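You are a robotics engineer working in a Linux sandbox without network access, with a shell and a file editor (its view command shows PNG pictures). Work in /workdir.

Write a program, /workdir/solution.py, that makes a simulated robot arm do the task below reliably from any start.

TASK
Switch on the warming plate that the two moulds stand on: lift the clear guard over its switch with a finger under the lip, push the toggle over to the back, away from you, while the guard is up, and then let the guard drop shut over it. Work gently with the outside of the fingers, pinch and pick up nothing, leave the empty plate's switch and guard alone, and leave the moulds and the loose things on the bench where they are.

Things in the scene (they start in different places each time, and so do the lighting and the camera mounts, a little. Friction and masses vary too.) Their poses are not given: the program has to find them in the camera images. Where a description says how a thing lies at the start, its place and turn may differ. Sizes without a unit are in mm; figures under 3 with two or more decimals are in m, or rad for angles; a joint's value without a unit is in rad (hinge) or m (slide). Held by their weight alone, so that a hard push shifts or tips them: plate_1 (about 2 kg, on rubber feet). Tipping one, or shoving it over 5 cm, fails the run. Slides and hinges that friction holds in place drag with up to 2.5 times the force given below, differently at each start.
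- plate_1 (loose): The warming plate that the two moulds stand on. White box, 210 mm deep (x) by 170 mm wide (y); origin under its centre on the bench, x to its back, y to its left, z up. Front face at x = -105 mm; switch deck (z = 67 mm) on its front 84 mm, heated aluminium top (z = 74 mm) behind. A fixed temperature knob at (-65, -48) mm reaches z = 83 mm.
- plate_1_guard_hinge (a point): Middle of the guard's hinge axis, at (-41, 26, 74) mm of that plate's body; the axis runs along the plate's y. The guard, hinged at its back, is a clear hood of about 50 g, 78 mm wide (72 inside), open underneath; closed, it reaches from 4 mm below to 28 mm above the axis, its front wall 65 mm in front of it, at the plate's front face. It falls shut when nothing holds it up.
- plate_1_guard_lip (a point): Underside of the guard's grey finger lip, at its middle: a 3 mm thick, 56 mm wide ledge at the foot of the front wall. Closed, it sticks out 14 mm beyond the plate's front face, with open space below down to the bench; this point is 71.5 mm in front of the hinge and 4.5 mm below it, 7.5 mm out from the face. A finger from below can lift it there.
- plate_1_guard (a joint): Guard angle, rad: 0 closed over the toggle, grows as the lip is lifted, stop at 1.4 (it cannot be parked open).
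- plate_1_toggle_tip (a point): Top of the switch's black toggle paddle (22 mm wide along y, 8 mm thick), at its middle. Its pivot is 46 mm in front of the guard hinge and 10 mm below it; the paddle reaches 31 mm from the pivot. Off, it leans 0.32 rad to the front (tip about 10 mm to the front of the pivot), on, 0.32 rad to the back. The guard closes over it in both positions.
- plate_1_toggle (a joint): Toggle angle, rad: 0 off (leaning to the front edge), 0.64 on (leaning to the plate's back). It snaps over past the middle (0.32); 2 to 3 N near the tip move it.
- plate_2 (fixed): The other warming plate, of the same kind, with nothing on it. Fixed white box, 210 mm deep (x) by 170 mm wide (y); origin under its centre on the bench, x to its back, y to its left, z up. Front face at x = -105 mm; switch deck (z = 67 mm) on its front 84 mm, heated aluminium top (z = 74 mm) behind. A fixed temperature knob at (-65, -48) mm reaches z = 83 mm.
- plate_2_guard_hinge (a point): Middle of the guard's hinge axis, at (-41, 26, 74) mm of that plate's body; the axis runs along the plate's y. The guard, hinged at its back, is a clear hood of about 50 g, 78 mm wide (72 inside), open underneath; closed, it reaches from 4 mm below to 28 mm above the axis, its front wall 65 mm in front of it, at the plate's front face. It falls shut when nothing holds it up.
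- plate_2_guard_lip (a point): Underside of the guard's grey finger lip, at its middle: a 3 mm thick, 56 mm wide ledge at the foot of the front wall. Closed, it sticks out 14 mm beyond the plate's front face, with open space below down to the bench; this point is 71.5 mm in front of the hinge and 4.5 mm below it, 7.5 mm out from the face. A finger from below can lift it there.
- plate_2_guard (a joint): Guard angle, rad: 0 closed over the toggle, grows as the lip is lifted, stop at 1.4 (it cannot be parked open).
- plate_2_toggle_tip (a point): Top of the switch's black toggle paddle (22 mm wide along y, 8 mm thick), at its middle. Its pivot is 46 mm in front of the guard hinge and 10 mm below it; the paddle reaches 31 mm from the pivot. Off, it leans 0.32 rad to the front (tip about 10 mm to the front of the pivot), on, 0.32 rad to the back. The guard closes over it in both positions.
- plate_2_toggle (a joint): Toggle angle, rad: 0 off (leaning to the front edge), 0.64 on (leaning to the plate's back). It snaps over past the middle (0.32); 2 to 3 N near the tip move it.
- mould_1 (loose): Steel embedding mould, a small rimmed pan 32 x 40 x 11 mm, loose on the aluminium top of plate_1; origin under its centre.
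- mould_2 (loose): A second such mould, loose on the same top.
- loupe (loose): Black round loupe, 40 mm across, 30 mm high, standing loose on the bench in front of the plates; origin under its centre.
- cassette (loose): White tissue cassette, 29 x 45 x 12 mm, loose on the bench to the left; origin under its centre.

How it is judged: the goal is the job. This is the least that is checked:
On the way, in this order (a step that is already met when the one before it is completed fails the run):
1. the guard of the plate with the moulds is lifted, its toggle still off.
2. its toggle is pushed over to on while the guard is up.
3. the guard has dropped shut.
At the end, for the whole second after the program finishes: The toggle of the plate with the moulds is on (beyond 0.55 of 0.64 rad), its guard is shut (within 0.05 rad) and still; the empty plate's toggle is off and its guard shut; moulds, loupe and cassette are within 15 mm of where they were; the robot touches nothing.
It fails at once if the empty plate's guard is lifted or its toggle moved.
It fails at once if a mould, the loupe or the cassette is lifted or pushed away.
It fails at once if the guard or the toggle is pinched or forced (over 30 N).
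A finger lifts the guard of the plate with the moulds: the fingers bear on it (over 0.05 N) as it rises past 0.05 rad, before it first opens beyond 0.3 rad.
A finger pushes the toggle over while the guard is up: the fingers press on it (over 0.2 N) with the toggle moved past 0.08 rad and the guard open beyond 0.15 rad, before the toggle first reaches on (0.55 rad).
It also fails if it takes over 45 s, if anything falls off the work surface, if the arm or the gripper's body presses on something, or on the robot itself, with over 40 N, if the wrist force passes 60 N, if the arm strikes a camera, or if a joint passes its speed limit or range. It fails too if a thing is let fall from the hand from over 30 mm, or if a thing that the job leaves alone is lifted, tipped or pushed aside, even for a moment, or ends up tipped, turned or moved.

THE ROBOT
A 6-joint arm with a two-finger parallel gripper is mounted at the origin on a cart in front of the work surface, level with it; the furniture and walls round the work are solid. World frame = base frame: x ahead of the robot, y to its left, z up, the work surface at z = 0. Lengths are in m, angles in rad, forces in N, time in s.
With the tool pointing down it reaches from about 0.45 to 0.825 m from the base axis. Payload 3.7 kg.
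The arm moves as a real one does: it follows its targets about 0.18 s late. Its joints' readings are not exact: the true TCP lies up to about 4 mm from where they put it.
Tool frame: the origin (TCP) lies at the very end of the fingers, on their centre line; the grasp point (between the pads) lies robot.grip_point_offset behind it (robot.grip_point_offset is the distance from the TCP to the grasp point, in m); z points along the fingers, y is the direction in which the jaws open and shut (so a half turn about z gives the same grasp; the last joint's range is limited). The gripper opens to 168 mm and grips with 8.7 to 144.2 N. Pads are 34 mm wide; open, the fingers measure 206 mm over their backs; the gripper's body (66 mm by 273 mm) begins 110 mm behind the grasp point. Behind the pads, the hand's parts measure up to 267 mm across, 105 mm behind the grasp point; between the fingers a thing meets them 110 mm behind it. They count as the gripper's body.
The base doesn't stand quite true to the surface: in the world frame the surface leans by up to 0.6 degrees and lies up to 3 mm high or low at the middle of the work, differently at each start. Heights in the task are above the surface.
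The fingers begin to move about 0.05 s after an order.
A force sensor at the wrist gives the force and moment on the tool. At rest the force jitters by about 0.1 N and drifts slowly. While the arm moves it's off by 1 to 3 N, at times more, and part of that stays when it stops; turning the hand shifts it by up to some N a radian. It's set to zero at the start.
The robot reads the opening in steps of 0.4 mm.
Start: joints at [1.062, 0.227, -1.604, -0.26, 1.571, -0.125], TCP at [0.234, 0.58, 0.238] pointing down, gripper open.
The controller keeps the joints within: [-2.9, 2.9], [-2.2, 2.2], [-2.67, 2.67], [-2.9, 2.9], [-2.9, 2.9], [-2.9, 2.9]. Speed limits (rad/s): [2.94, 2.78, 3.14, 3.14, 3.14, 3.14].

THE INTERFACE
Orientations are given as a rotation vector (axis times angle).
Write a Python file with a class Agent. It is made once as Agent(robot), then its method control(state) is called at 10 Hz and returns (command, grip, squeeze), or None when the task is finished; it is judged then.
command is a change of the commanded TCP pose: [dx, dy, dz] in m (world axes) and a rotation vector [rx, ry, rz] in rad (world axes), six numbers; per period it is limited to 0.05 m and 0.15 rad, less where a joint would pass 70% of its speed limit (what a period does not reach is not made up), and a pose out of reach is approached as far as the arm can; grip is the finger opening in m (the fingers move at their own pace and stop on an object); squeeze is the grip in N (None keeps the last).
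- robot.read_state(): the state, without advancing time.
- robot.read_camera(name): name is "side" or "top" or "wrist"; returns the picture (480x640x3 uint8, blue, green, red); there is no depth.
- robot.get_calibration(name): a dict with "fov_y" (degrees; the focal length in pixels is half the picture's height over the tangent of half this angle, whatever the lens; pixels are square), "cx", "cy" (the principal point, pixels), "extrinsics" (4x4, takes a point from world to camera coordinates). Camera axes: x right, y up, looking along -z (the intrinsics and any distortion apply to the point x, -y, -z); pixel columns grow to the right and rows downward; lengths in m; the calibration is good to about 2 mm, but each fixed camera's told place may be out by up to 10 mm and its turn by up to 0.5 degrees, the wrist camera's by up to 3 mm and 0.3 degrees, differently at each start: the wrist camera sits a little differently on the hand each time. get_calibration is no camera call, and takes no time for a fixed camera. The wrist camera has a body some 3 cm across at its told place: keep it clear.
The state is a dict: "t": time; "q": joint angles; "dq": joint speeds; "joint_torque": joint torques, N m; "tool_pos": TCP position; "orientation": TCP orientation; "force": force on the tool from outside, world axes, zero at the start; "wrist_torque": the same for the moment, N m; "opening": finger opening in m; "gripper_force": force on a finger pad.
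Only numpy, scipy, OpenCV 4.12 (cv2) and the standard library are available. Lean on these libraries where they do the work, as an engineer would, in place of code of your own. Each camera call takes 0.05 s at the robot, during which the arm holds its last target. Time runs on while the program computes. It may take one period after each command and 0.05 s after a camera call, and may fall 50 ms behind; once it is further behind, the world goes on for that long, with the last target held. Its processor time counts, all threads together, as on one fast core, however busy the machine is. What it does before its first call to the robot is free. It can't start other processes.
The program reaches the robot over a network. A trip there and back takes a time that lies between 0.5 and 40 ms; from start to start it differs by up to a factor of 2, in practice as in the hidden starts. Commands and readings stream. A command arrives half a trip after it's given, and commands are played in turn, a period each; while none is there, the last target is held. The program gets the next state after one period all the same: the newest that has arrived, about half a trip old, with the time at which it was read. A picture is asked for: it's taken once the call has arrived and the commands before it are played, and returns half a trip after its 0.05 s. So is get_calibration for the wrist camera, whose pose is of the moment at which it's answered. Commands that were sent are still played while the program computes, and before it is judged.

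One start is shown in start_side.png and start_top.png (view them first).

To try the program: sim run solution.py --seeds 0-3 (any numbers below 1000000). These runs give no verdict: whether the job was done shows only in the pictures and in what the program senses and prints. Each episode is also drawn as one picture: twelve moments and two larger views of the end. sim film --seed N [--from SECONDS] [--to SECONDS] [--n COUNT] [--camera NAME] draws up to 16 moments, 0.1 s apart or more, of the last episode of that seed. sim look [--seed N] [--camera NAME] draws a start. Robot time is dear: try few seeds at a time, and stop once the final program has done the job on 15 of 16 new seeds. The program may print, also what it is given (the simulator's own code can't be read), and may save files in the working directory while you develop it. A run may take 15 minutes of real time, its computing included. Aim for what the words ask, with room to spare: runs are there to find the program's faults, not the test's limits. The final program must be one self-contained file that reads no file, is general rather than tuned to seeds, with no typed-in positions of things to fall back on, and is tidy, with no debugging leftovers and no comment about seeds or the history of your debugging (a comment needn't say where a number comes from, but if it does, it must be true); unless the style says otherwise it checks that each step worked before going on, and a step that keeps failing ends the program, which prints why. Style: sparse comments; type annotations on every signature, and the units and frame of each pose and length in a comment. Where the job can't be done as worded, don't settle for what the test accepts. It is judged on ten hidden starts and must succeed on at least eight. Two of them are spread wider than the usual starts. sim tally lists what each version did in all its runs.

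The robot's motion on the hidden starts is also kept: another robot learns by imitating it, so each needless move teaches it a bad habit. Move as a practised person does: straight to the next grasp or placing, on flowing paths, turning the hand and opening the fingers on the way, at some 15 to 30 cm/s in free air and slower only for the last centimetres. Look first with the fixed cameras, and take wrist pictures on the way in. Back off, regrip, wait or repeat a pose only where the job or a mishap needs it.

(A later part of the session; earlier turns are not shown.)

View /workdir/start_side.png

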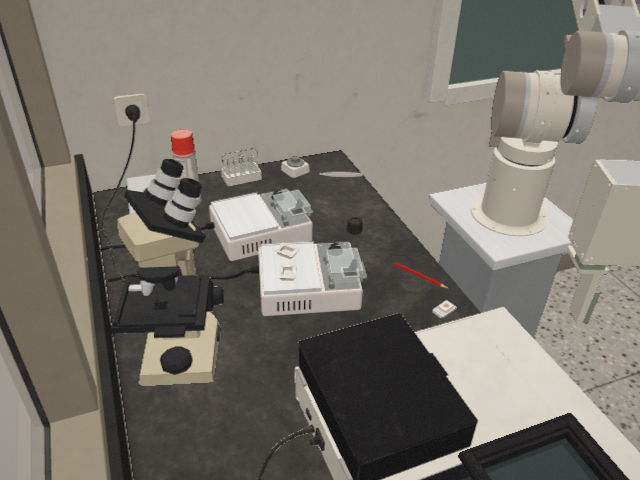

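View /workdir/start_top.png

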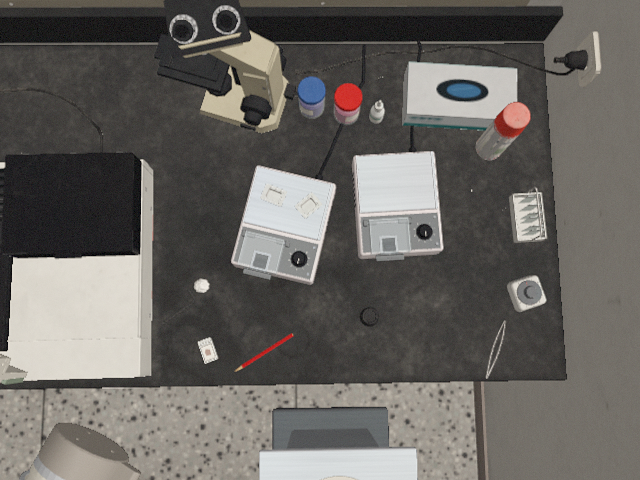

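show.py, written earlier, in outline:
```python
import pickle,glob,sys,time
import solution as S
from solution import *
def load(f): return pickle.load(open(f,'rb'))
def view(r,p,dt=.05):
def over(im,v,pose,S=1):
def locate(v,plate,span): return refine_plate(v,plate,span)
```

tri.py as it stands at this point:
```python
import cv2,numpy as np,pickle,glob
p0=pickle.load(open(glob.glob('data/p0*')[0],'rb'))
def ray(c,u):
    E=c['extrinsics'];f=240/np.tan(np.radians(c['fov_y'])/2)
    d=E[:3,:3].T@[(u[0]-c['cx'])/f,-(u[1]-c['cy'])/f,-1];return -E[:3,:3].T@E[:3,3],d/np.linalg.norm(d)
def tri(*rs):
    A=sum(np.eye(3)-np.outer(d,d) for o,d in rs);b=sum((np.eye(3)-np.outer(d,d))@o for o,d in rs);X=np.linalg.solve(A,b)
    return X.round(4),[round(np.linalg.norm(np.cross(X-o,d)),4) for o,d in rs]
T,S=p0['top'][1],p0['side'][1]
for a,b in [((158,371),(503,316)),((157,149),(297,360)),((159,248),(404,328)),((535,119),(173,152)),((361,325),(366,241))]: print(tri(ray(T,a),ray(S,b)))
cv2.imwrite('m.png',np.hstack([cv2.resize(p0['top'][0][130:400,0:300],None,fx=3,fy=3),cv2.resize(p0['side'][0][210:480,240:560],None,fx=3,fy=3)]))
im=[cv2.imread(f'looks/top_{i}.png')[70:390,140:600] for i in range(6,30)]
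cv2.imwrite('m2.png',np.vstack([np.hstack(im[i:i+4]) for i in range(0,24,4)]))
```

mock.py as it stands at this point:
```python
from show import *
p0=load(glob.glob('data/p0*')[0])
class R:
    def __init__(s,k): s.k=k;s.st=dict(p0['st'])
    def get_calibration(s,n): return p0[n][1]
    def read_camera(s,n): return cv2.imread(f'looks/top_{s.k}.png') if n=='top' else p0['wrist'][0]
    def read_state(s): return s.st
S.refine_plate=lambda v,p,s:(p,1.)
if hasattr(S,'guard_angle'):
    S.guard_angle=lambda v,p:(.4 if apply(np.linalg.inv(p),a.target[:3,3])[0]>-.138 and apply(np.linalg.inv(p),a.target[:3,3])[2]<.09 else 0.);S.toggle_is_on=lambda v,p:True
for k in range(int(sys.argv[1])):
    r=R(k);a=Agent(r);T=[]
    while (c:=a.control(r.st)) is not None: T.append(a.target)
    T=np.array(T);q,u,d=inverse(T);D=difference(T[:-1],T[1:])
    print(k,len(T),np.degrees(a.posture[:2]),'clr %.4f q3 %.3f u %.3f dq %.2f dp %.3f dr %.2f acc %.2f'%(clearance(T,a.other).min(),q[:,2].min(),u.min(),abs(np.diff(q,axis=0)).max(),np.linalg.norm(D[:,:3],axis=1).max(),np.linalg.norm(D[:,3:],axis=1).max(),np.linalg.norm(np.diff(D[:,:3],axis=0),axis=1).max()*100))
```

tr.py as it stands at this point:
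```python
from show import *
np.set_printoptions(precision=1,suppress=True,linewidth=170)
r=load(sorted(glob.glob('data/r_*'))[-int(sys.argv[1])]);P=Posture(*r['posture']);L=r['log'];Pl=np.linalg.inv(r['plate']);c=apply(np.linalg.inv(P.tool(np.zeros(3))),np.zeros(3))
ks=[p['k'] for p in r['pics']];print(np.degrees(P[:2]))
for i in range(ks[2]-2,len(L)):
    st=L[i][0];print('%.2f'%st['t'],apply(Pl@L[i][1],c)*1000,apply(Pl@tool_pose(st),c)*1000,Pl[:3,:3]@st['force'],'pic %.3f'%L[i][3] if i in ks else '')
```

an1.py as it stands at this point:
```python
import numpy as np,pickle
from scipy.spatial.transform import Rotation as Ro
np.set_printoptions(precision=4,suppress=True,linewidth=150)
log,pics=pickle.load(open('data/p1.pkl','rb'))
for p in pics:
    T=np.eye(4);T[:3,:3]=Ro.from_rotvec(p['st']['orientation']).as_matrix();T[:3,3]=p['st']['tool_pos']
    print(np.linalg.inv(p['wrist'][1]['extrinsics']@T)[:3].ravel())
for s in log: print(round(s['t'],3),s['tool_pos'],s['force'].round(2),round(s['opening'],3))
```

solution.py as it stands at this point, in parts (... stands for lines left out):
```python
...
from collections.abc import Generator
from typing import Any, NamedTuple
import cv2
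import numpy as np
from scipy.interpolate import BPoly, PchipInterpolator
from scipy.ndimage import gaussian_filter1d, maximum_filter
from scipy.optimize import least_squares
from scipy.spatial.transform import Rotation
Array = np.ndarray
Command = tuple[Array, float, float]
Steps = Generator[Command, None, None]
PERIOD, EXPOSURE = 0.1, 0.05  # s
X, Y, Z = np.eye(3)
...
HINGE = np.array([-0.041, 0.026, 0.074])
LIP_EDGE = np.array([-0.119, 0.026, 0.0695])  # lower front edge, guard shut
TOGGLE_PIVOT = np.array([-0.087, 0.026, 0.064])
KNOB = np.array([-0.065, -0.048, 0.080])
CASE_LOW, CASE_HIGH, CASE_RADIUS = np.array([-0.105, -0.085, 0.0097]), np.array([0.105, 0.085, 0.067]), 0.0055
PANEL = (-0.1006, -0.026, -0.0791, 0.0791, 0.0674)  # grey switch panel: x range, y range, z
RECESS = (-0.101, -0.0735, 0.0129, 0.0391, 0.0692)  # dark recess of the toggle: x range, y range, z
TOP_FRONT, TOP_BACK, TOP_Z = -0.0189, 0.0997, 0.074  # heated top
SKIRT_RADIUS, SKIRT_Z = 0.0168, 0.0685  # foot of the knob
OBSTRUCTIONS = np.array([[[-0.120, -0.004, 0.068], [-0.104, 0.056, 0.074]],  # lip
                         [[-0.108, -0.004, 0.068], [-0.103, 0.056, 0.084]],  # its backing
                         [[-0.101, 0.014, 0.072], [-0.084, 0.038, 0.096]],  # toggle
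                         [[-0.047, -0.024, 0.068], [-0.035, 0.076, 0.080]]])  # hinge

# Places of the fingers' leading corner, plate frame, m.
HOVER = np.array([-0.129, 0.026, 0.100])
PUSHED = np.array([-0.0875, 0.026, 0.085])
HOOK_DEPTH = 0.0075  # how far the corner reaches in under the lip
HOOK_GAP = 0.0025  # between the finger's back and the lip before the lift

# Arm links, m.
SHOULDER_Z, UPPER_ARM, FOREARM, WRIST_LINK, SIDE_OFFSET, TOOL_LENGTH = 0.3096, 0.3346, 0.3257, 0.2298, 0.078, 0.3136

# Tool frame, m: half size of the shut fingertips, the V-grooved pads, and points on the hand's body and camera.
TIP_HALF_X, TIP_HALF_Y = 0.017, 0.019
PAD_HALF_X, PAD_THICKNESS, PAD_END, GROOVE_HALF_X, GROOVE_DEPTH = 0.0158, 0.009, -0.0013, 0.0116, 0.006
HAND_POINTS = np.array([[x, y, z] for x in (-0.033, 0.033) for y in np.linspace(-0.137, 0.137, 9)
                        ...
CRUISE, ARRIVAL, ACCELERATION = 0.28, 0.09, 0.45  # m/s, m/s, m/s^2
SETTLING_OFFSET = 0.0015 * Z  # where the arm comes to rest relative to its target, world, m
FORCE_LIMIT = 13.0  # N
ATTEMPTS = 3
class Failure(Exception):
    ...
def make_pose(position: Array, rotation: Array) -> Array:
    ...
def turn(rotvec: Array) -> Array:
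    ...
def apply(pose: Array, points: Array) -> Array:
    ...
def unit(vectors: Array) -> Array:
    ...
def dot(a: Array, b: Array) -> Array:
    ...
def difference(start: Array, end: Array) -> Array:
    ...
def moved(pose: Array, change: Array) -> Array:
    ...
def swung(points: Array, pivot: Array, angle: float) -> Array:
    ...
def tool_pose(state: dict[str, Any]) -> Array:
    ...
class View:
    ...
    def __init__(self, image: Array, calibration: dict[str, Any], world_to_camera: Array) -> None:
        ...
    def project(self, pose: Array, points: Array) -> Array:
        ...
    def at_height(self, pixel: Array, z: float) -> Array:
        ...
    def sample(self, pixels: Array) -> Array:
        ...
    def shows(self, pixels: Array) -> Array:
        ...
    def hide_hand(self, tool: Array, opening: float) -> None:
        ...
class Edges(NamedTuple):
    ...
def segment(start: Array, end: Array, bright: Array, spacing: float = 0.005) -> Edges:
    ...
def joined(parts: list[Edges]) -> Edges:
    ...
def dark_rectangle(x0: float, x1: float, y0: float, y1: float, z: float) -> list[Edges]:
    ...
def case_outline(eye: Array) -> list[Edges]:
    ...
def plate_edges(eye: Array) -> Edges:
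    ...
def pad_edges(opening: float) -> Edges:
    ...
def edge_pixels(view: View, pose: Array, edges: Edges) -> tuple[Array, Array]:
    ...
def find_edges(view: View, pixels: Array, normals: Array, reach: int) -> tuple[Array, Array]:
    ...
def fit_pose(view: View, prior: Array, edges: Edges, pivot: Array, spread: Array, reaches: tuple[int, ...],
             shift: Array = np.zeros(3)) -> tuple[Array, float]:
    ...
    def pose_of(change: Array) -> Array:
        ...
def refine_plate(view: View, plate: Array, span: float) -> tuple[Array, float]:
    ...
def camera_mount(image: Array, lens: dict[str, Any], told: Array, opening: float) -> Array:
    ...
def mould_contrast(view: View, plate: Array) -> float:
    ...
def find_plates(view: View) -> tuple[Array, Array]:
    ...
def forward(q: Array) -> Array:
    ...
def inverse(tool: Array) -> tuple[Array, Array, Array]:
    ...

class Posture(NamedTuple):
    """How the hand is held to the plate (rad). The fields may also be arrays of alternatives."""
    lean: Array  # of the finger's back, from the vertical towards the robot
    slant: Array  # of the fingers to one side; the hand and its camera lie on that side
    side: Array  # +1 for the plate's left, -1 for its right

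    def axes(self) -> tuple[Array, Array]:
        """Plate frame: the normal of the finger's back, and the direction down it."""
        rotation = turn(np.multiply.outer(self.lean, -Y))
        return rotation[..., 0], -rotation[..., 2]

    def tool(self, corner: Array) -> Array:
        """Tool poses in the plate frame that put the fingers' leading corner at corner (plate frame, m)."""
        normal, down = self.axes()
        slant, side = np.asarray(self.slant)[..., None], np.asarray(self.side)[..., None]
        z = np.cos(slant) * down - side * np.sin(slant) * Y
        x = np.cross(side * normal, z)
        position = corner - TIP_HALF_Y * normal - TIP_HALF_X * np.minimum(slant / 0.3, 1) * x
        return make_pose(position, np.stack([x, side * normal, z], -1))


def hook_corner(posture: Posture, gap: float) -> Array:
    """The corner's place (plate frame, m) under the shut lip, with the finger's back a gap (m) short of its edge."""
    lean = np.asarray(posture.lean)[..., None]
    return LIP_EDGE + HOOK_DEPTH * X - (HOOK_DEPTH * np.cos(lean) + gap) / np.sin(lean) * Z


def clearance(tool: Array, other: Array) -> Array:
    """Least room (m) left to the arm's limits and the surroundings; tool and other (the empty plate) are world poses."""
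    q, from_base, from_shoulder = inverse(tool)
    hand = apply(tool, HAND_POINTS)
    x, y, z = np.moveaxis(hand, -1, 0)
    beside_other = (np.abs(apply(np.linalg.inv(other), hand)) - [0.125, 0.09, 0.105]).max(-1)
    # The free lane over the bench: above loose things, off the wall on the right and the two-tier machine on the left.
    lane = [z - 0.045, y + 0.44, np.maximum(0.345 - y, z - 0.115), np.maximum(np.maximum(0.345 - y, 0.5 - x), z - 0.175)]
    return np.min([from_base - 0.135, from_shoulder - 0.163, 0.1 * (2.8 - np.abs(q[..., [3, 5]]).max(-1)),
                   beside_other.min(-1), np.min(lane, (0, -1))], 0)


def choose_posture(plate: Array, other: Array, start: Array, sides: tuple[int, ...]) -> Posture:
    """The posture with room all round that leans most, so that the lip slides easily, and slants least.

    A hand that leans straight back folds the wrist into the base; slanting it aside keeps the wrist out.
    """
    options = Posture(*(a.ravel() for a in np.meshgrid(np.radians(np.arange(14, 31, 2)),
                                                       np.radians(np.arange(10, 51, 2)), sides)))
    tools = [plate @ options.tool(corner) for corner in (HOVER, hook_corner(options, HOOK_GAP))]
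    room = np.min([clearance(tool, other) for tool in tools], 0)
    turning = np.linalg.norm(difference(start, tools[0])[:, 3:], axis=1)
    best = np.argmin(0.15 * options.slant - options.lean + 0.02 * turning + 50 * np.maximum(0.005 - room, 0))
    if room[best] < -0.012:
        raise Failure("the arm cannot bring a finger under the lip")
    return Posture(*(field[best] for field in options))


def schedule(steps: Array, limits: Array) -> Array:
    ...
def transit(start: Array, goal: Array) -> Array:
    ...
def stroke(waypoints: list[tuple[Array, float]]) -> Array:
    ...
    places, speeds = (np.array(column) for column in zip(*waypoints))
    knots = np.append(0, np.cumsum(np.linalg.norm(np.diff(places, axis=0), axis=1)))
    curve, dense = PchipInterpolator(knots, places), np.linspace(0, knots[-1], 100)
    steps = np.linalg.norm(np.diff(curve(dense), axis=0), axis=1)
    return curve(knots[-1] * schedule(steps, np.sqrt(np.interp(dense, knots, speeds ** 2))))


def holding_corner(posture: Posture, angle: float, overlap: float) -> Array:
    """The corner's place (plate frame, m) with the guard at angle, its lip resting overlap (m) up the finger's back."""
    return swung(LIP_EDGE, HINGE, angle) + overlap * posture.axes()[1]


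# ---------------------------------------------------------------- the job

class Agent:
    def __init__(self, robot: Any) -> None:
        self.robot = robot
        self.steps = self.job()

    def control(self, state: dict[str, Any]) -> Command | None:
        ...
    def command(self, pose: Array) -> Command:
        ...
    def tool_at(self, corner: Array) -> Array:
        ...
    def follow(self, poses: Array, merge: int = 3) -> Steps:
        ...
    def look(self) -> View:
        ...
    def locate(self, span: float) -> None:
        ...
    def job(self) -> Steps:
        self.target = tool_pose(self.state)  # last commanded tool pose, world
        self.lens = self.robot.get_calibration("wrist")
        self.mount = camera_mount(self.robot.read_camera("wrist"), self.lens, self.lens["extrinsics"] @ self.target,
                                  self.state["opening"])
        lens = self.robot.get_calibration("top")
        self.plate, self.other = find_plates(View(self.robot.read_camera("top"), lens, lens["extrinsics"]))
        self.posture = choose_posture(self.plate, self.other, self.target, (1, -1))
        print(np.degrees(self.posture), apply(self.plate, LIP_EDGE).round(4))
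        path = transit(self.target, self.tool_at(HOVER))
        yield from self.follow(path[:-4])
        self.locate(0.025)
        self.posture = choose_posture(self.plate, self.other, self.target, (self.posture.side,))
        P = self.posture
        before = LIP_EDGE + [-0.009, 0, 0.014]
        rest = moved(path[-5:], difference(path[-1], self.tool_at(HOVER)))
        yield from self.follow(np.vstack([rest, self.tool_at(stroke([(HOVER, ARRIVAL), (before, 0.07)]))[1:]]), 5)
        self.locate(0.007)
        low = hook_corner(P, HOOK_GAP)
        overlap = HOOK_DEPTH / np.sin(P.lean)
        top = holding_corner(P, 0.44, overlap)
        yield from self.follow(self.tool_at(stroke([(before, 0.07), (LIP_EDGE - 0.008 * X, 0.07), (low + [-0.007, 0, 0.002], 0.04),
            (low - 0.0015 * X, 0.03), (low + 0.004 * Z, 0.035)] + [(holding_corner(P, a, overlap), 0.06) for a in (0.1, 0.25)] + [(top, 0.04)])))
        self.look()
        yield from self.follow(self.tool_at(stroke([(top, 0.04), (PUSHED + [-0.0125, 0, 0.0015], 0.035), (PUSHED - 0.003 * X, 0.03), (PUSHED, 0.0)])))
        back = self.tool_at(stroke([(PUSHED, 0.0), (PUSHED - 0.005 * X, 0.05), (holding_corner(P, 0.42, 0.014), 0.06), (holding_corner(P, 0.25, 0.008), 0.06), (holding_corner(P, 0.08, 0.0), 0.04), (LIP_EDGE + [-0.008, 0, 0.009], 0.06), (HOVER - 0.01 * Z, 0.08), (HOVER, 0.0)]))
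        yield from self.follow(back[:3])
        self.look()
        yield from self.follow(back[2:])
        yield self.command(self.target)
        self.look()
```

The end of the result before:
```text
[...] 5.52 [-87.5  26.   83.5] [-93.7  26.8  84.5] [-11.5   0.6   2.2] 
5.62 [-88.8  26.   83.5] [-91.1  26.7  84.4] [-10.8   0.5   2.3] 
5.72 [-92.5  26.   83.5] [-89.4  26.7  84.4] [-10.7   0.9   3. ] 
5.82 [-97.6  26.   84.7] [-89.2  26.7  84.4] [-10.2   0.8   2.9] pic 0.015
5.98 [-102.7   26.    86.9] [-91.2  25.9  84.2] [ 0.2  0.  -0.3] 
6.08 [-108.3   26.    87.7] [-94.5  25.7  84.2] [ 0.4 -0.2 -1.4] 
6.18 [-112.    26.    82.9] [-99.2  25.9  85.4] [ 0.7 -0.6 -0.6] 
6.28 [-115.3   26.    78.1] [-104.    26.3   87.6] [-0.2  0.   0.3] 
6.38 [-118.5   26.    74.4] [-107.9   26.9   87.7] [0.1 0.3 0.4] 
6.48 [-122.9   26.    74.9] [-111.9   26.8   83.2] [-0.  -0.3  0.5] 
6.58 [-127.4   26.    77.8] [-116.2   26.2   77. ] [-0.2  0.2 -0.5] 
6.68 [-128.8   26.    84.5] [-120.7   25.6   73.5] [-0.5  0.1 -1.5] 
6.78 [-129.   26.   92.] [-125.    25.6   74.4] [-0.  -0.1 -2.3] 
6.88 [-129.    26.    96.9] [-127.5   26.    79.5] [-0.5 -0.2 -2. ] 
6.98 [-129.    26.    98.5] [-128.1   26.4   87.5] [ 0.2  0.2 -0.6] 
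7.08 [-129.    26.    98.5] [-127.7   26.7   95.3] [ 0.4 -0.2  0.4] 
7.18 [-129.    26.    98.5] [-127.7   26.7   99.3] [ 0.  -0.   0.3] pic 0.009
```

```bash
cd /workdir; cat > pv.py <<'E'
from show import *
rows=[]
for f in sorted(glob.glob('data/r_*'))[-int(sys.argv[1]):]:
    r=load(f);side=r['posture'][2];x0=280 if side>0 else 80
    rows.append(np.hstack([over(p['im'],view(r,p),r['plate'],2)[120:720,2*x0:2*x0+560] for p in r['pics'][3:7]]))
cv2.imwrite('m.png',np.vstack(rows))
E
python3 pv.py 1; sim film --seed 3 --from 4.0 --to 7.0 --n 12 --camera wrist
```

View /workdir/m.png

```text
picture: /workdir/pics/part_0_3.png
```

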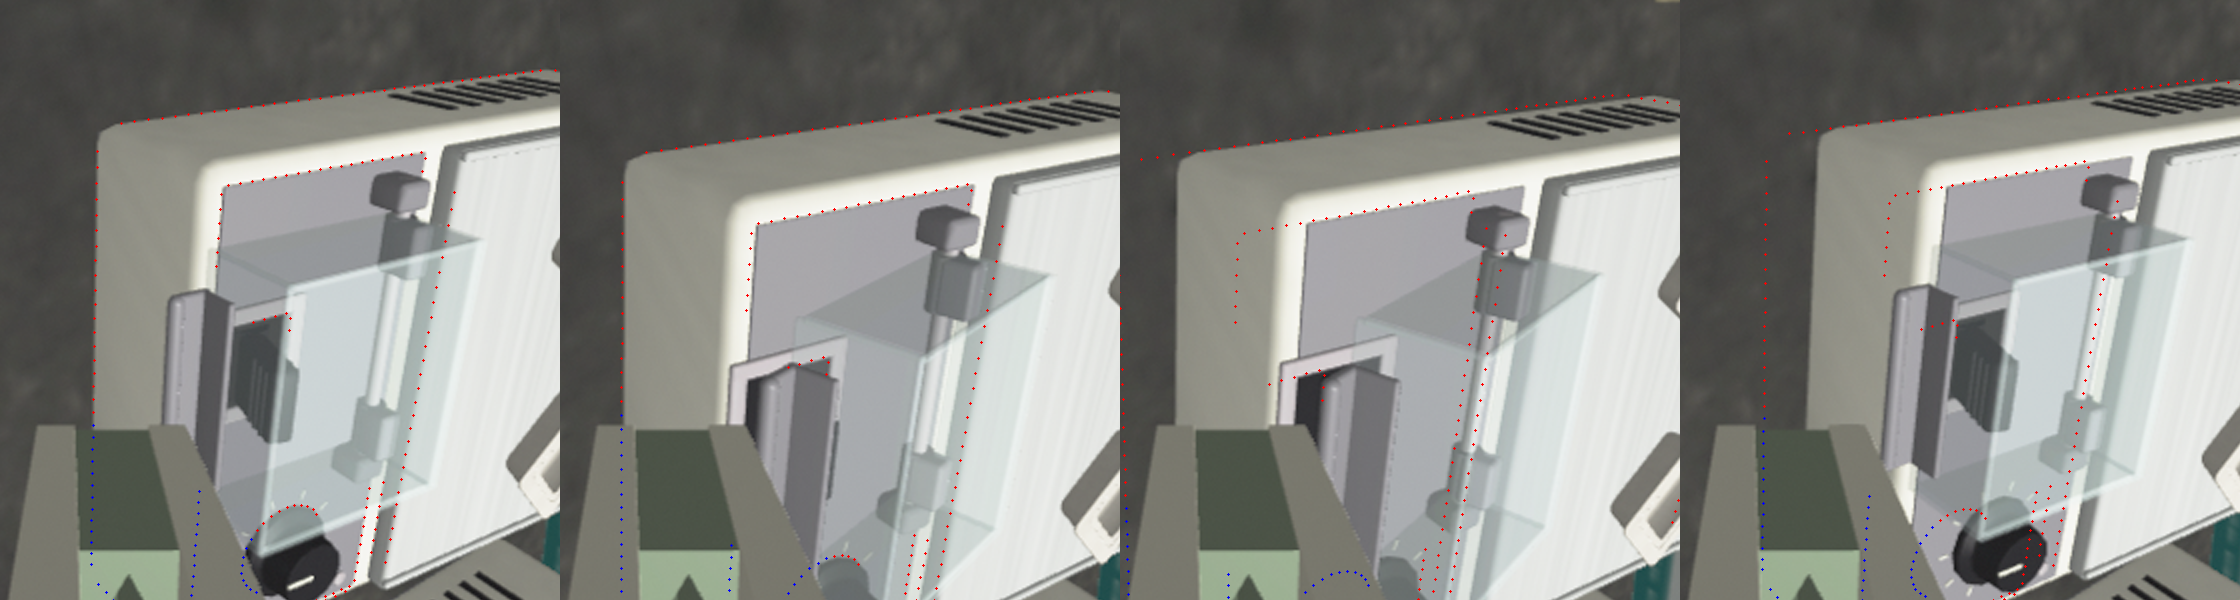

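```bash
cd /workdir; python3 - <<'E'
s=open('solution.py').read()
i=s.index("        top = holding_corner(P, 0.44, overlap)")
s=s[:i]+'''        top = holding_corner(P, 0.62, 0.008)
        yield from self.follow(self.tool_at(stroke([(before, 0.07), (LIP_EDGE - 0.008 * X, 0.07), (low + [-0.007, 0, 0.002], 0.04),
            (low - 0.0015 * X, 0.03), (low + 0.004 * Z, 0.035), (low + 0.018 * Z, 0.05), (holding_corner(P, 0.3, 0.0115), 0.05), (holding_corner(P, 0.45, 0.0095), 0.05), (top, 0.0)])))
        for _ in range(3): yield self.command(self.target)
        self.look(); f0 = self.state["force"]
        for c in stroke([(top, 0.0), (np.array([-0.104, 0.026, 0.1]), 0.02), (np.array([-0.105, 0.026, 0.092]), 0.012), (np.array([-0.105, 0.026, 0.074]), 0.012)]):
            yield self.command(self.tool_at(c))
            if np.linalg.norm(self.state["force"] - f0) > 3: break
        mid = np.array([-0.1045, 0.026, 0.089])
        yield from self.follow(self.tool_at(stroke([(c, 0.0), (mid / 2 + c / 2 - 0.001 * X, 0.03), (mid, 0.01)])))
        for c in stroke([(mid, 0.01), (PUSHED + [-0.0125, 0, 0.0015], 0.02), (PUSHED - 0.003 * X, 0.02), (PUSHED, 0.0)]):
            yield self.command(self.tool_at(c))
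            if np.linalg.norm(self.state["force"] - f0) > 8: break
        back = self.tool_at(stroke([(c, 0.0), (c - 0.005 * X, 0.05), (holding_corner(P, 0.42, 0.014), 0.06), (holding_corner(P, 0.25, 0.008), 0.06), (holding_corner(P, 0.08, 0.0), 0.04), (LIP_EDGE + [-0.008, 0, 0.009], 0.06), (HOVER - 0.01 * Z, 0.08), (HOVER, 0.0)]))
        yield from self.follow(back[:3])
        self.look()
        yield from self.follow(back[2:])
        yield self.command(self.target)
        self.look()
'''
open('exp.py','w').write(s+open('dev_tail.py').read())
s=open('tr.py').read()
s=s.replace("st=L[i][0];print(","st=L[i][0];C=apply(Pl@tool_pose(st),c)-HINGE;n,u=P.axes();d=-C@n;A=np.arccos(min(d/.0781,1));print(").replace("Pl[:3,:3]@st['force'],","Pl[:3,:3]@st['force'],'ang %.0f s %.1f'%(np.degrees(A),1000*(.0781*np.sin(A)+C@u)),").replace("ks[2]-2","ks[3]+4")
open('tr.py','w').write(s)
E
sim run exp.py --seeds 3 && python3 tr.py 1; python3 pv.py 1
```

View /workdir/m.png

```text
seed 3: ran (10.95 s)
  peaks (forces smoothed over 0.04 s; joint_speed as a share of its limit): {'wrist_N': 11.55, 'joint_speed': 0.27}
  printed:
    [30.         10.         57.29577951] [0.5688 0.0917 0.0695]
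    agree 0.93 [0.5664 0.0978 0.0645]
    agree 0.93 [0.5664 0.0982 0.0635]
    1799226550418612237.pkl
seed 3 drawn, picture: /workdir/pics/film_10_3.png
1 run
[30. 10.]
3.76 [-119.9   26.    53.2] [-125.7   25.8   68.8] [-0.3  0.1 -0.4] ang 13 s -19.8 
3.86 [-116.6   26.    51. ] [-124.3   25.9   62. ] [-0.9  0.2 -1.3] ang 0 s -31.3 
3.96 [-113.4   26.    50. ] [-121.9   26.    56.8] [-0.2 -0.1 -0.4] ang 0 s -25.5 
4.06 [-111.7   26.    52.4] [-118.9   26.    53.4] [ 0.1 -0.9 -0.1] ang 5 s -13.8 
4.16 [-111.5   26.    55.8] [-115.6   26.    51.8] [ 0.6 -0.1 -1.2] ang 14 s 0.9 
4.26 [-111.5   26.    59.7] [-113.3   25.9   51.9] [ 0.5 -0.1 -0.7] ang 19 s 9.0 
4.36 [-111.5   26.    64. ] [-112.2   25.9   53.6] [-0.  -1.4 -1.2] ang 23 s 12.6 
4.46 [-111.5   26.    68.8] [-110.9   26.5   58. ] [-0.4 -0.4  0. ] ang 29 s 16.3 
4.56 [-111.4   26.    73.7] [-110.9   26.6   62.2] [-0.6 -0.1 -1.2] ang 32 s 16.3 
4.66 [-111.2   26.    78.6] [-111.1   26.5   66.3] [-0.2  0.1 -0.7] ang 34 s 15.6 
4.76 [-110.9   26.    83.5] [-111.2   26.4   70.8] [-0.6  0.1 -1.4] ang 37 s 14.7 
4.86 [-110.    26.    88.4] [-111.1   26.4   75.6] [-0.3  0.3 -1.2] ang 40 s 13.7 
4.96 [-108.7   26.    93.1] [-110.9   26.3   80.4] [-0.6 -0.2 -1.3] ang 43 s 12.6 
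5.06 [-107.4   26.    97.6] [-110.3   26.3   85.2] [ 0.3 -0.3 -0.7] ang 46 s 11.7 
5.16 [-106.    26.   101.1] [-109.4   26.3   89.9] [ 0.1 -0.5 -1. ] ang 49 s 11.0 
5.26 [-104.8   26.   103.8] [-108.2   26.2   94.5] [ 0.5 -0.5 -0.6] ang 52 s 10.3 
5.36 [-103.9   26.   105.7] [-107.2   26.    98.3] [ 0.2 -0.  -0.2] ang 55 s 9.5 
5.46 [-103.4   26.   106.7] [-106.2   25.9  101.3] [-0.  -0.2 -0.3] ang 57 s 9.1 
5.56 [-103.1   26.   107.2] [-104.9   25.9  103.9] [ 0.3 -0.4 -0.6] ang 59 s 9.0 
5.66 [-103.1   26.   107.2] [-104.    26.   105.6] [-0.1 -0.5 -0.5] ang 60 s 8.9 
5.76 [-103.1   26.   107.2] [-103.5   26.   106.5] [ 0.2 -0.3 -0.1] ang 61 s 8.9 
5.86 [-103.1   26.   107.2] [-103.3   26.1  106.9] [ 0.1 -0.5 -0.5] ang 61 s 8.9 
5.96 [-103.1   26.   107.2] [-103.3   26.1  106.9] [-0.  -0.5 -0.6] ang 61 s 8.9 pic 0.015
6.12 [-103.1   26.   107. ] [-103.2   26.1  107.1] [-0.1 -0.3 -0.6] ang 61 s 8.9 
6.22 [-103.1   26.   106.8] [-103.1   26.2  107.2] [-0.2 -0.3 -0.4] ang 62 s 8.8 
6.32 [-103.2   26.   106.2] [-103.1   26.2  107.2] [-0.1 -0.2 -0.5] ang 62 s 8.8 
6.42 [-103.3   26.   105.4] [-103.1   26.2  107.2] [-0.1 -0.2 -0.7] ang 62 s 8.9 
6.52 [-103.4   26.   104.4] [-103.    26.2  107.2] [-0.6 -0.2 -0. ] ang 62 s 9.0 
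6.62 [-103.5   26.   103.2] [-103.    26.2  106.5] [-0.1  0.4  0.3] ang 61 s 9.3 
6.72 [-103.6   26.   101.7] [-103.2   26.1  105.4] [-0.5  0.1 -0.2] ang 61 s 9.9 
6.82 [-103.8   26.   100.1] [-103.3   26.1  104.2] [-0.5 -0.4 -0.1] ang 60 s 10.4 
6.92 [-104.    26.    98.2] [-103.4   26.   102.8] [-0.2 -0.1 -0.3] ang 59 s 11.1 
7.02 [-104.3   26.    96.3] [-103.6   25.9  101.3] [-0.2 -0.6  0.1] ang 59 s 11.8 
7.12 [-104.6   26.    94.6] [-103.7   25.9   99.6] [-0.  -0.3 -0.6] ang 58 s 12.6 
7.22 [-104.8   26.    93.1] [-104.    25.9   97.7] [-0.  -0.3 -0.7] ang 57 s 13.4 
7.32 [-105.    26.    91.6] [-104.4   26.1   95.8] [-1.  -0.5 -0.5] ang 56 s 14.0 
7.42 [-105.    26.    90.4] [-104.7   26.2   94.2] [-1.  -0.2 -0.5] ang 55 s 14.5 
7.52 [-105.    26.    89.2] [-104.9   26.3   92.7] [-0.7 -0.3 -0.8] ang 54 s 15.0 
7.62 [-105.   26.   88.] [-105.    26.3   91.4] [-1.1 -0.3 -0.1] ang 53 s 15.5 
7.72 [-105.    26.    86.8] [-105.    26.3   90.2] [-1.4 -0.4  0.2] ang 53 s 16.1 
7.82 [-105.    26.    85.6] [-105.    26.3   89.1] [-1.6 -0.4  0.3] ang 52 s 16.7 
7.92 [-105.7   26.    86.5] [-105.2   26.3   87.7] [-8.5 -0.3  2.6] ang 51 s 17.1 
8.02 [-104.5   26.    87.5] [-105.6   26.3   86.2] [-11.8  -0.3   3.5] ang 50 s 17.3 
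8.12 [-104.5   26.    87.5] [-105.8   26.4   85.7] [-9.7 -1.4  3. ] ang 50 s 17.2 
8.22 [-105.4   26.    87.5] [-105.7   26.4   86. ] [-9.5 -2.1  2.2] ang 50 s 17.2 
8.32 [-107.1   26.    87.5] [-105.5   26.4   86.5] [-10.1  -2.9   2.8] ang 51 s 17.2 
8.42 [-107.8   26.    87.9] [-105.3   26.5   87.1] [-10.1  -3.    2.6] ang 51 s 17.2 pic 0.019
8.58 [-110.7   26.    84. ] [-106.1   26.4   87.4] [ 0.2 -0.  -0.8] ang 51 s 16.1 
8.68 [-114.6   26.    79.2] [-106.9   26.3   87.7] [ 0.1  0.  -0.4] ang 50 s 15.0 
8.78 [-117.7   26.    74.8] [-108.1   26.5   87.8] [-0.  -0.1  0.4] ang 49 s 13.5 
8.88 [-122.1   26.    74.7] [-111.2   26.5   84.1] [ 0.4 -0.9 -0.1] ang 44 s 10.8 
8.98 [-127.   26.   77.] [-115.4   26.2   78.1] [ 1.8 -0.6 -0.9] ang 37 s 6.2 
9.08 [-128.7   26.    83.8] [-120.    25.8   74.1] [ 0.2  0.7 -1.7] ang 29 s -1.7 
9.18 [-129.    26.    91.6] [-124.5   25.6   74.1] [-0.1 -0.4 -2.6] ang 22 s -12.1 
9.28 [-129.    26.    96.8] [-127.4   26.    78.6] [-0.8 -0.2 -1.2] ang 22 s -18.2 
9.38 [-129.    26.    98.5] [-128.2   26.4   86.7] [-1.  -0.6 -0.8] ang 28 s -18.2 
9.48 [-129.    26.    98.5] [-127.7   26.8   94.9] [ 0.2 -0.9  1.1] ang 34 s -17.6 
9.58 [-129.    26.    98.5] [-127.6   26.8   99.4] [-0.1 -0.4  0.7] ang 37 s -18.2 pic 0.008
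```

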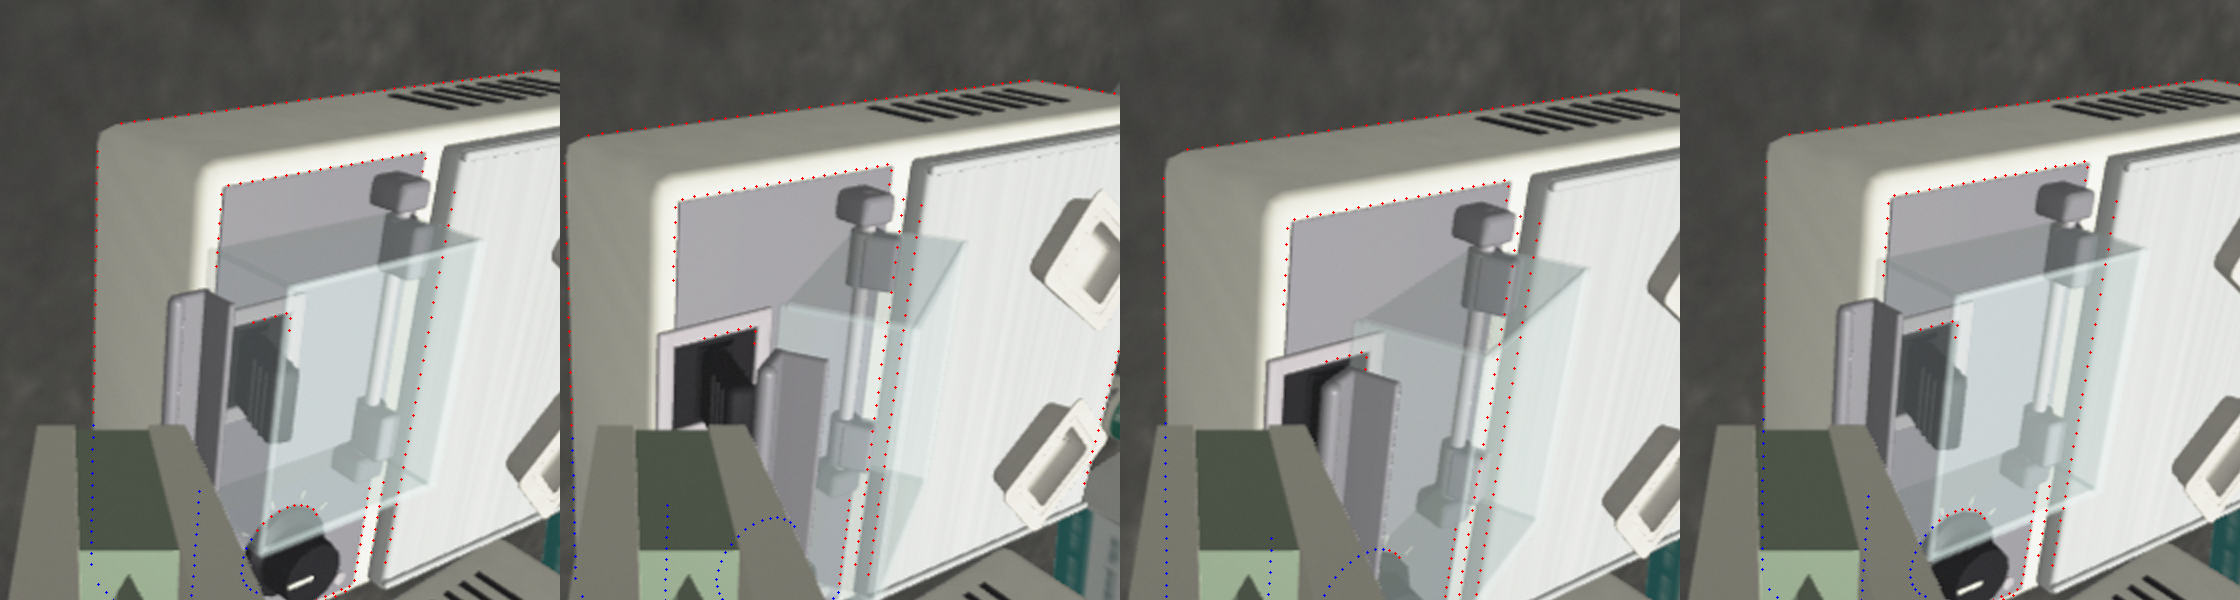

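```bash
cd /workdir; python3 - <<'E'
s=open('exp.py').read()
i=s.index("        for _ in range(3): yield self.command(self.target)\n        self.look(); f0");j=s.index("        back = self.tool_at(")
s=s[:i]+'''        for _ in range(2): yield self.command(self.target)
        self.look(); f0 = self.state["force"]
        Pl = np.linalg.inv(self.plate); cc = apply(np.linalg.inv(P.tool(np.zeros(3))), np.zeros(3))
        def ang(): return np.degrees(np.arccos(-(apply(Pl @ tool_pose(self.state), cc) - HINGE) @ P.axes()[0] / .0781))
        a = np.array([-0.1045, 0.026, 0.1])
        for w in ([(top, 0.0), (a, 0.015), (np.array([-0.105, 0.026, 0.076]), 0.012)],
                  [(a - 0.006 * Y, 0.0), (np.array([-0.105, 0.028, 0.088]), 0.025), (np.array([-0.105, 0.036, 0.076]), 0.02), (np.array([-0.105, 0.0365, 0.0755]), 0.0)]):
            o = []
            for c in stroke(w):
                yield self.command(self.tool_at(c)); f = np.linalg.norm(self.state["force"] - f0); o.append("%.0f:%.1f" % (ang(), f))
                if f > 2.5: break
            print(*o)
            if len(w) == 3: yield from self.follow(self.tool_at(stroke([(c, 0.03), (c + [-0.001, 0, 0.005], 0.04), (a - 0.006 * Y, 0.0)])))
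        e = np.array([-0.1045, 0.026, 0.097])
        yield from self.follow(self.tool_at(stroke([(c, 0.03), (c + [-0.001, 0, 0.005], 0.04), (e, 0.0)]))); c = e
'''+s[j:]
open('exp2.py','w').write(s)
E
sim run exp2.py --seeds 0-2; sim run exp2.py --seeds 4-5
```

```text
seed 0: ran (14.39 s, 0.1 s of it while the program computed)
  peaks (forces smoothed over 0.04 s; joint_speed as a share of its limit): {'wrist_N': 4.05, 'joint_speed': 0.28}
  printed:
    [30.         10.         57.29577951] [0.5236 0.2571 0.0695]
    agree 0.94 [0.5141 0.254  0.0701]
    agree 0.95 [0.5142 0.2543 0.0702]
    62:0.3 62:0.4 62:0.5 62:0.5 62:0.5 62:0.6 62:0.3 61:0.5 61:0.5 61:0.4 60:1.0 59:0.4 58:0.7 58:0.5 57:1.2 56:1.1 55:1.4 55:1.0 54:1.3 53:1.6 52:2.2 52:2.8
    57:0.6 57:0.2 57:0.1 57:0.1 57:0.5 56:1.5 56:1.4 56:0.6 55:0.8 55:0.5 54:0.8 53:0.7 53:1.5 52:1.3 51:1.1 50:1.1 49:1.0 48:0.3 47:1.4 46:1.3
    1799226683820337891.pkl
seed 1: ran (16.34 s, 0.06 s of it while the program computed)
  peaks (forces smoothed over 0.04 s; joint_speed as a share of its limit): {'wrist_N': 6.46, 'joint_speed': 0.19}
  printed:
    [ 30.          10.         -57.29577951] [ 0.5712 -0.211   0.0695]
    agree 0.9 [ 0.5777 -0.224   0.0664]
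    agree 0.91 [ 0.5774 -0.2241  0.067 ]
    56:0.7 56:0.4 56:0.3 56:0.3 56:0.5 56:0.7 56:0.3 56:0.6 55:0.5 55:0.4 54:0.8 54:0.4 53:0.3 53:0.8 52:0.7 51:0.6 51:1.2 50:1.0 49:1.4 49:1.4 48:1.4 48:2.4 47:4.6
    52:0.2 52:0.2 52:0.6 52:1.1 52:1.0 52:0.7 52:0.5 51:0.1 51:0.4 50:0.4 50:0.6 49:0.6 48:0.4 48:0.9 47:0.4 46:0.6 45:1.3 44:0.8 44:0.2 43:0.8
    1799226687976441143.pkl
seed 2: ran (15.72 s, 0.12 s of it while the program computed)
  peaks (forces smoothed over 0.04 s; joint_speed as a share of its limit): {'wrist_N': 3.61, 'joint_speed': 0.27}
  printed:
    [ 30.          24.         -57.29577951] [ 0.4518 -0.1673  0.0695]
    agree 0.67 [ 0.4422 -0.1692  0.0646]
    agree 0.96 [ 0.4427 -0.1685  0.065 ]
    62:0.4 62:0.4 62:0.3 62:0.4 62:1.0 62:1.2 62:1.2 62:0.9 61:0.7 61:1.0 60:1.2 59:1.6 59:2.0 58:1.5 57:1.7 57:1.6 56:1.4 55:1.4 55:2.1 54:2.0 53:2.0 52:4.1
    57:0.7 57:0.5 57:0.4 57:0.5 58:0.9 58:0.8 57:1.1 56:0.9 56:0.7 55:0.7 54:0.8 54:1.4 53:1.2 52:1.3 51:1.0 50:1.7 49:1.7 48:1.6 47:0.9 47:1.5
    1799226688371588703.pkl
seed 0 drawn, picture: /workdir/pics/film_13_0.png
seed 1 drawn, picture: /workdir/pics/film_13_1.png
seed 2 drawn, picture: /workdir/pics/film_13_2.png
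3 run
seed 4: ran (16.47 s, 0.12 s of it while the program computed)
  peaks (forces smoothed over 0.04 s; joint_speed as a share of its limit): {'wrist_N': 6.43, 'joint_speed': 0.29}
  printed:
    [ 30.          14.         -57.29577951] [ 0.4129 -0.1622  0.0695]
    agree 0.82 [ 0.4189 -0.17    0.0693]
    agree 0.83 [ 0.4198 -0.1687  0.0713]
    62:0.4 62:0.3 62:0.2 62:0.3 62:0.3 62:0.7 62:0.2 61:0.3 61:0.9 60:0.3 60:0.5 59:1.1 58:0.7 58:0.3 57:0.6 56:0.9 56:1.0 55:0.8 54:0.5 54:0.7 53:0.8 52:0.5 52:1.3 51:1.3 50:1.2 50:2.3 49:4.8
    57:0.8 57:0.8 57:1.1 57:0.7 57:0.9 57:0.7 57:0.4 56:0.9 56:0.7 55:0.7 54:0.8 54:0.8 53:0.4 52:0.4 51:0.7 50:0.4 49:0.1 48:0.8 47:0.8 46:0.6
    1799226729807555397.pkl
seed 5: ran (15.97 s, 0.2 s of it while the program computed)
  peaks (forces smoothed over 0.04 s; joint_speed as a share of its limit): {'wrist_N': 4.98, 'joint_speed': 0.27}
  printed:
    [ 30.          20.         -57.29577951] [ 0.4195 -0.2195  0.0695]
    agree 0.93 [ 0.422 -0.219  0.064]
    agree 0.88 [ 0.4206 -0.2207  0.0642]
    61:0.1 62:0.3 62:0.3 62:0.2 62:0.2 62:0.7 62:0.7 61:0.5 61:0.4 60:0.7 60:0.8 59:1.3 58:0.8 58:0.8 57:0.9 56:0.8 55:0.9 55:1.1 54:1.5 53:1.9 53:2.4 52:3.7
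    57:0.3 57:0.5 57:0.5 57:0.6 57:0.5 57:1.0 57:0.7 56:0.4 55:0.7 55:0.8 54:0.9 53:0.8 52:0.4 52:0.6 51:0.4 49:1.4 49:0.6 48:1.2 47:1.6 46:1.4
    1799226726785631902.pkl
seed 4 drawn, picture: /workdir/pics/film_15_4.png
seed 5 drawn, picture: /workdir/pics/film_15_5.png
2 run
```

```bash
cd /workdir; cat >> tri.py <<'E'
print('wall socket',tri(ray(T,(604,62)),ray(S,(122,130))),'bench corner',tri(ray(T,(581,382)),ray(S,(334,162))))
log,pics=pickle.load(open('data/p1.pkl','rb'));W=pics[0]['wrist'][1]
print('white fr',tri(ray(T,(158,371)),ray(S,(503,316)),ray(W,(268,369))))
print('black fr',tri(ray(T,(153,243)),ray(S,(397,328))), 'black br',tri(ray(T,(155,149)),ray(S,(296,359))))
E
python3 tri.py | tail -3
python3 - <<'E'
s=open('solution.py').read()
def sub(a,b,new):
    global s
    i=s.index(a);j=s.index(b,i) if b else len(s);s=s[:i]+new+s[j:]
sub("# Places of","HOOK_DEPTH",'''# Places of the fingers' leading corner, plate frame, m; y counts from the switch's middle towards the hand's side.
HOVER = np.array([-0.129, 0.018, 0.100])
ABOVE_LIP = np.array([-0.128, 0.018, 0.084])
BEFORE_TOGGLE = np.array([-0.1035, 0.0085, 0.0895])
ON_TOGGLE = np.array([-0.0985, 0.002, 0.0845])
PUSHED = np.array([-0.086, -0.004, 0.0885])
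CLEAR = np.array([-0.129, -0.004, 0.095])
LIFT_ANGLE = 0.52
''')
sub("    def axes(self)","def clearance",'''    def tool(self, corner: Array) -> Array:
        """Tool poses in the plate frame that put the fingers' leading corner at a place (m, measured as HOVER is)."""
        leaning = turn(np.multiply.outer(self.lean, -Y))
        back, down = leaning[..., 0], -leaning[..., 2]
        slant, side = np.asarray(self.slant)[..., None], np.asarray(self.side)[..., None]
        z = np.cos(slant) * down - side * np.sin(slant) * Y
        x = np.cross(side * back, z)
        position = corner * (X + side * Y + Z) + HINGE[1] * Y
        position = position - TIP_HALF_Y * back - TIP_HALF_X * np.minimum(slant / 0.3, 1) * x
        return make_pose(position, np.stack([x, side * back, z], -1))

    def under_lip(self, angle: float, depth: float, y: float = HOVER[1]) -> Array:
        """The corner's place (m, as HOVER) that holds the guard at angle, reaching depth (m) in under the lip."""
        lip = swung(LIP_EDGE, HINGE, angle)
        return np.array([lip[0] + depth, y, lip[2]]) - np.multiply.outer(depth / np.tan(self.lean), Z)

    def lowest(self) -> Array:
        """The corner's place (m, as HOVER) from which it rises to the lip."""
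        return self.under_lip(0.0, HOOK_DEPTH) - np.multiply.outer(HOOK_GAP / np.sin(self.lean), Z)


''')
s=s.replace("hook_corner(options, HOOK_GAP)","options.lowest()").replace("np.arange(14, 31, 2)","np.arange(14, 35, 2)")
sub("def holding_corner","# ---------------------------------------------------------------- the job",'''def lifting(posture: Posture) -> Array:
    """Round under the lip and up. The lip may only slide down the finger here: upwards it would lock by friction."""
    low = posture.lowest()
    return stroke([(ABOVE_LIP, 0.07), (np.array([-0.127, HOVER[1], 0.069]), 0.07), (low + [-0.007, 0, 0.002], 0.045),
                   (low - 0.0015 * X, 0.03), (low + 0.004 * Z, 0.035), (low + 0.018 * Z, 0.06),
                   (posture.under_lip(0.3, 0.0057), 0.06), (posture.under_lip(LIFT_ANGLE, 0.0046), 0.02)])


def pushing(posture: Posture) -> Array:
    """On to the toggle and over. The lip now has to slide up the finger; a sideways drift keeps it from locking."""
    return stroke([(posture.under_lip(LIFT_ANGLE, 0.0046), 0.02), (BEFORE_TOGGLE, 0.05), (ON_TOGGLE, 0.035),
                   (0.2 * ON_TOGGLE + 0.8 * PUSHED, 0.03), (PUSHED, 0.0)])


def lowering(posture: Posture) -> Array:
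    """Back out and down, until the lip slips off the fingertip just above shut."""
    y = PUSHED[1]
    return stroke([(PUSHED, 0.0), (PUSHED - 0.004 * X, 0.06), (posture.under_lip(0.4, 0.006, y), 0.07),
                   (posture.under_lip(0.24, 0.0035, y), 0.06), (posture.under_lip(0.09, 0.0, y), 0.045),
                   (np.array([-0.127, y, 0.079]), 0.06), (CLEAR - 0.004 * Z, 0.06), (CLEAR, 0.0)])


''')
sub("        P = self.posture\n",None,'''        rest = moved(path[-5:], difference(path[-1], self.tool_at(HOVER)))
        yield from self.follow(np.vstack([rest, self.tool_at(stroke([(HOVER, ARRIVAL), (ABOVE_LIP, 0.07)]))[1:]]), 5)
        self.locate(0.007)
        yield from self.follow(self.tool_at(lifting(self.posture)))
        self.look()
        yield from self.follow(self.tool_at(pushing(self.posture)))
        back = self.tool_at(lowering(self.posture))
        yield from self.follow(back[:3])
        self.look()
        yield from self.follow(back[2:])
        yield self.command(self.target)
        self.look()
''')
open('solution.py','w').write(s)
s=open('tr.py').read()
s=s.replace("c=apply(np.linalg.inv(P.tool(np.zeros(3))),np.zeros(3))","c=apply(np.linalg.inv(P.tool(np.zeros(3))),.026*Y)").replace("n,u=P.axes()","n=np.array([np.cos(P.lean),0,np.sin(P.lean)]);u=np.array([n[2],0,-n[0]])").replace("ks[3]+4","ks[3]+int(sys.argv[2])")
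open('tr.py','w').write(s)
E
python3 mock.py 46 | grep -v -e agree -e '^\['
```

```text
wall socket (array([ 0.883 , -0.4724,  0.2092]), [np.float64(0.005), np.float64(0.005)]) bench corner (array([ 0.2814, -0.4768, -0.0141]), [np.float64(0.0027), np.float64(0.0027)])
white fr (array([0.3048, 0.377 , 0.0969]), [np.float64(0.005), np.float64(0.0068), np.float64(0.0058)])
black fr (array([0.5435, 0.3842, 0.1575]), [np.float64(0.0079), np.float64(0.0079)]) black br (array([0.7275, 0.3864, 0.1597]), [np.float64(0.0073), np.float64(0.0073)])
0 73 [34. 10.] clr 0.0158 q3 -2.513 u 0.189 dq 0.10 dp 0.022 dr 0.13 acc 0.62
1 86 [34. 20.] clr 0.0052 q3 -2.323 u 0.256 dq 0.07 dp 0.028 dr 0.05 acc 0.63
2 80 [34. 22.] clr -0.0087 q3 -2.670 u 0.153 dq 0.08 dp 0.028 dr 0.10 acc 0.66
3 72 [34. 10.] clr 0.0158 q3 -2.376 u 0.237 dq 0.09 dp 0.028 dr 0.04 acc 0.68
4 80 [34. 12.] clr -0.0034 q3 -2.654 u 0.149 dq 0.08 dp 0.028 dr 0.09 acc 0.70
5 82 [34. 20.] clr -0.0134 q3 -2.685 u 0.146 dq 0.08 dp 0.028 dr 0.10 acc 0.71
6 73 [34. 24.] clr 0.0051 q3 -2.620 u 0.140 dq 0.11 dp 0.028 dr 0.05 acc 0.64
7 79 [34. 10.] clr 0.0133 q3 -2.430 u 0.222 dq 0.08 dp 0.028 dr 0.03 acc 0.62
8 68 [28. 38.] clr -0.0076 q3 -2.667 u 0.155 dq 0.11 dp 0.028 dr 0.06 acc 0.60
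9 79 [34. 24.] clr -0.0119 q3 -2.680 u 0.149 dq 0.09 dp 0.028 dr 0.10 acc 0.65
10 81 [34. 10.] clr 0.0158 q3 -2.504 u 0.198 dq 0.07 dp 0.028 dr 0.08 acc 0.67
11 72 [34. 10.] clr 0.0158 q3 -2.577 u 0.165 dq 0.11 dp 0.028 dr 0.04 acc 0.69
12 76 [30. 34.] clr -0.0152 q3 -2.691 u 0.139 dq 0.09 dp 0.028 dr 0.13 acc 0.63
13 80 [32. 26.] clr -0.0084 q3 -2.670 u 0.154 dq 0.09 dp 0.028 dr 0.10 acc 0.63
14 83 [34. 10.] clr 0.0032 q3 -2.633 u 0.164 dq 0.08 dp 0.028 dr 0.08 acc 0.69
15 81 [34. 10.] clr 0.0158 q3 -2.312 u 0.260 dq 0.07 dp 0.028 dr 0.07 acc 0.62
16 80 [34. 24.] clr -0.0075 q3 -2.667 u 0.150 dq 0.08 dp 0.028 dr 0.10 acc 0.69
17 71 [34. 10.] clr 0.0043 q3 -2.630 u 0.139 dq 0.12 dp 0.028 dr 0.05 acc 0.69
18 84 [34. 10.] clr 0.0158 q3 -2.577 u 0.164 dq 0.09 dp 0.028 dr 0.04 acc 0.62
19 80 [34. 10.] clr 0.0077 q3 -2.614 u 0.143 dq 0.10 dp 0.028 dr 0.03 acc 0.62
20 69 [34. 10.] clr 0.0158 q3 -2.516 u 0.197 dq 0.10 dp 0.029 dr 0.04 acc 0.66
21 74 [34. 10.] clr 0.0114 q3 -2.502 u 0.196 dq 0.10 dp 0.020 dr 0.13 acc 0.62
22 84 [34. 14.] clr 0.0036 q3 -2.620 u 0.139 dq 0.09 dp 0.028 dr 0.03 acc 0.62
23 78 [32. 30.] clr -0.0072 q3 -2.666 u 0.151 dq 0.09 dp 0.028 dr 0.12 acc 0.63
24 81 [34. 20.] clr 0.0018 q3 -2.625 u 0.137 dq 0.09 dp 0.028 dr 0.04 acc 0.63
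25 67 [34. 10.] clr 0.0054 q3 -2.545 u 0.194 dq 0.09 dp 0.028 dr 0.04 acc 0.62
26 72 [28. 38.] clr -0.0063 q3 -2.663 u 0.148 dq 0.09 dp 0.028 dr 0.13 acc 0.61
27 73 [34. 10.] clr 0.0158 q3 -2.539 u 0.174 dq 0.11 dp 0.028 dr 0.04 acc 0.62
28 68 [34. 10.] clr 0.0035 q3 -2.381 u 0.244 dq 0.08 dp 0.028 dr 0.04 acc 0.62
29 72 [34. 10.] clr 0.0158 q3 -2.496 u 0.195 dq 0.10 dp 0.028 dr 0.04 acc 0.66
30 70 [34. 12.] clr -0.0030 q3 -2.653 u 0.150 dq 0.11 dp 0.028 dr 0.04 acc 0.64
31 77 [26. 42.] clr -0.0035 q3 -2.655 u 0.159 dq 0.09 dp 0.028 dr 0.04 acc 0.60
32 79 [28. 30.] clr -0.0071 q3 -2.666 u 0.155 dq 0.09 dp 0.028 dr 0.04 acc 0.60
33 81 [34. 22.] clr -0.0113 q3 -2.679 u 0.150 dq 0.08 dp 0.028 dr 0.10 acc 0.67
34 70 [34. 10.] clr 0.0158 q3 -2.522 u 0.183 dq 0.12 dp 0.028 dr 0.05 acc 0.69
35 83 [34. 10.] clr -0.0022 q3 -2.650 u 0.156 dq 0.08 dp 0.028 dr 0.09 acc 0.72
36 72 [28. 40.] clr -0.0057 q3 -2.661 u 0.146 dq 0.09 dp 0.028 dr 0.13 acc 0.52
37 84 [34. 10.] clr 0.0103 q3 -2.611 u 0.150 dq 0.09 dp 0.028 dr 0.04 acc 0.62
38 72 [34. 10.] clr 0.0158 q3 -2.333 u 0.256 dq 0.08 dp 0.028 dr 0.03 acc 0.64
39 80 [34. 26.] clr -0.0126 q3 -2.683 u 0.149 dq 0.09 dp 0.028 dr 0.10 acc 0.67
40 81 [34. 10.] clr 0.0158 q3 -2.564 u 0.171 dq 0.09 dp 0.028 dr 0.03 acc 0.62
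41 85 [34. 10.] clr 0.0117 q3 -2.604 u 0.147 dq 0.09 dp 0.028 dr 0.03 acc 0.62
42 75 [34. 10.] clr 0.0041 q3 -2.622 u 0.139 dq 0.11 dp 0.028 dr 0.04 acc 0.62
43 70 [34. 10.] clr 0.0158 q3 -2.432 u 0.214 dq 0.11 dp 0.028 dr 0.04 acc 0.68
44 85 [34. 10.] clr 0.0111 q3 -2.463 u 0.218 dq 0.06 dp 0.028 dr 0.08 acc 0.69
45 74 [32. 32.] clr 0.0018 q3 -2.638 u 0.151 dq 0.10 dp 0.028 dr 0.04 acc 0.62
```

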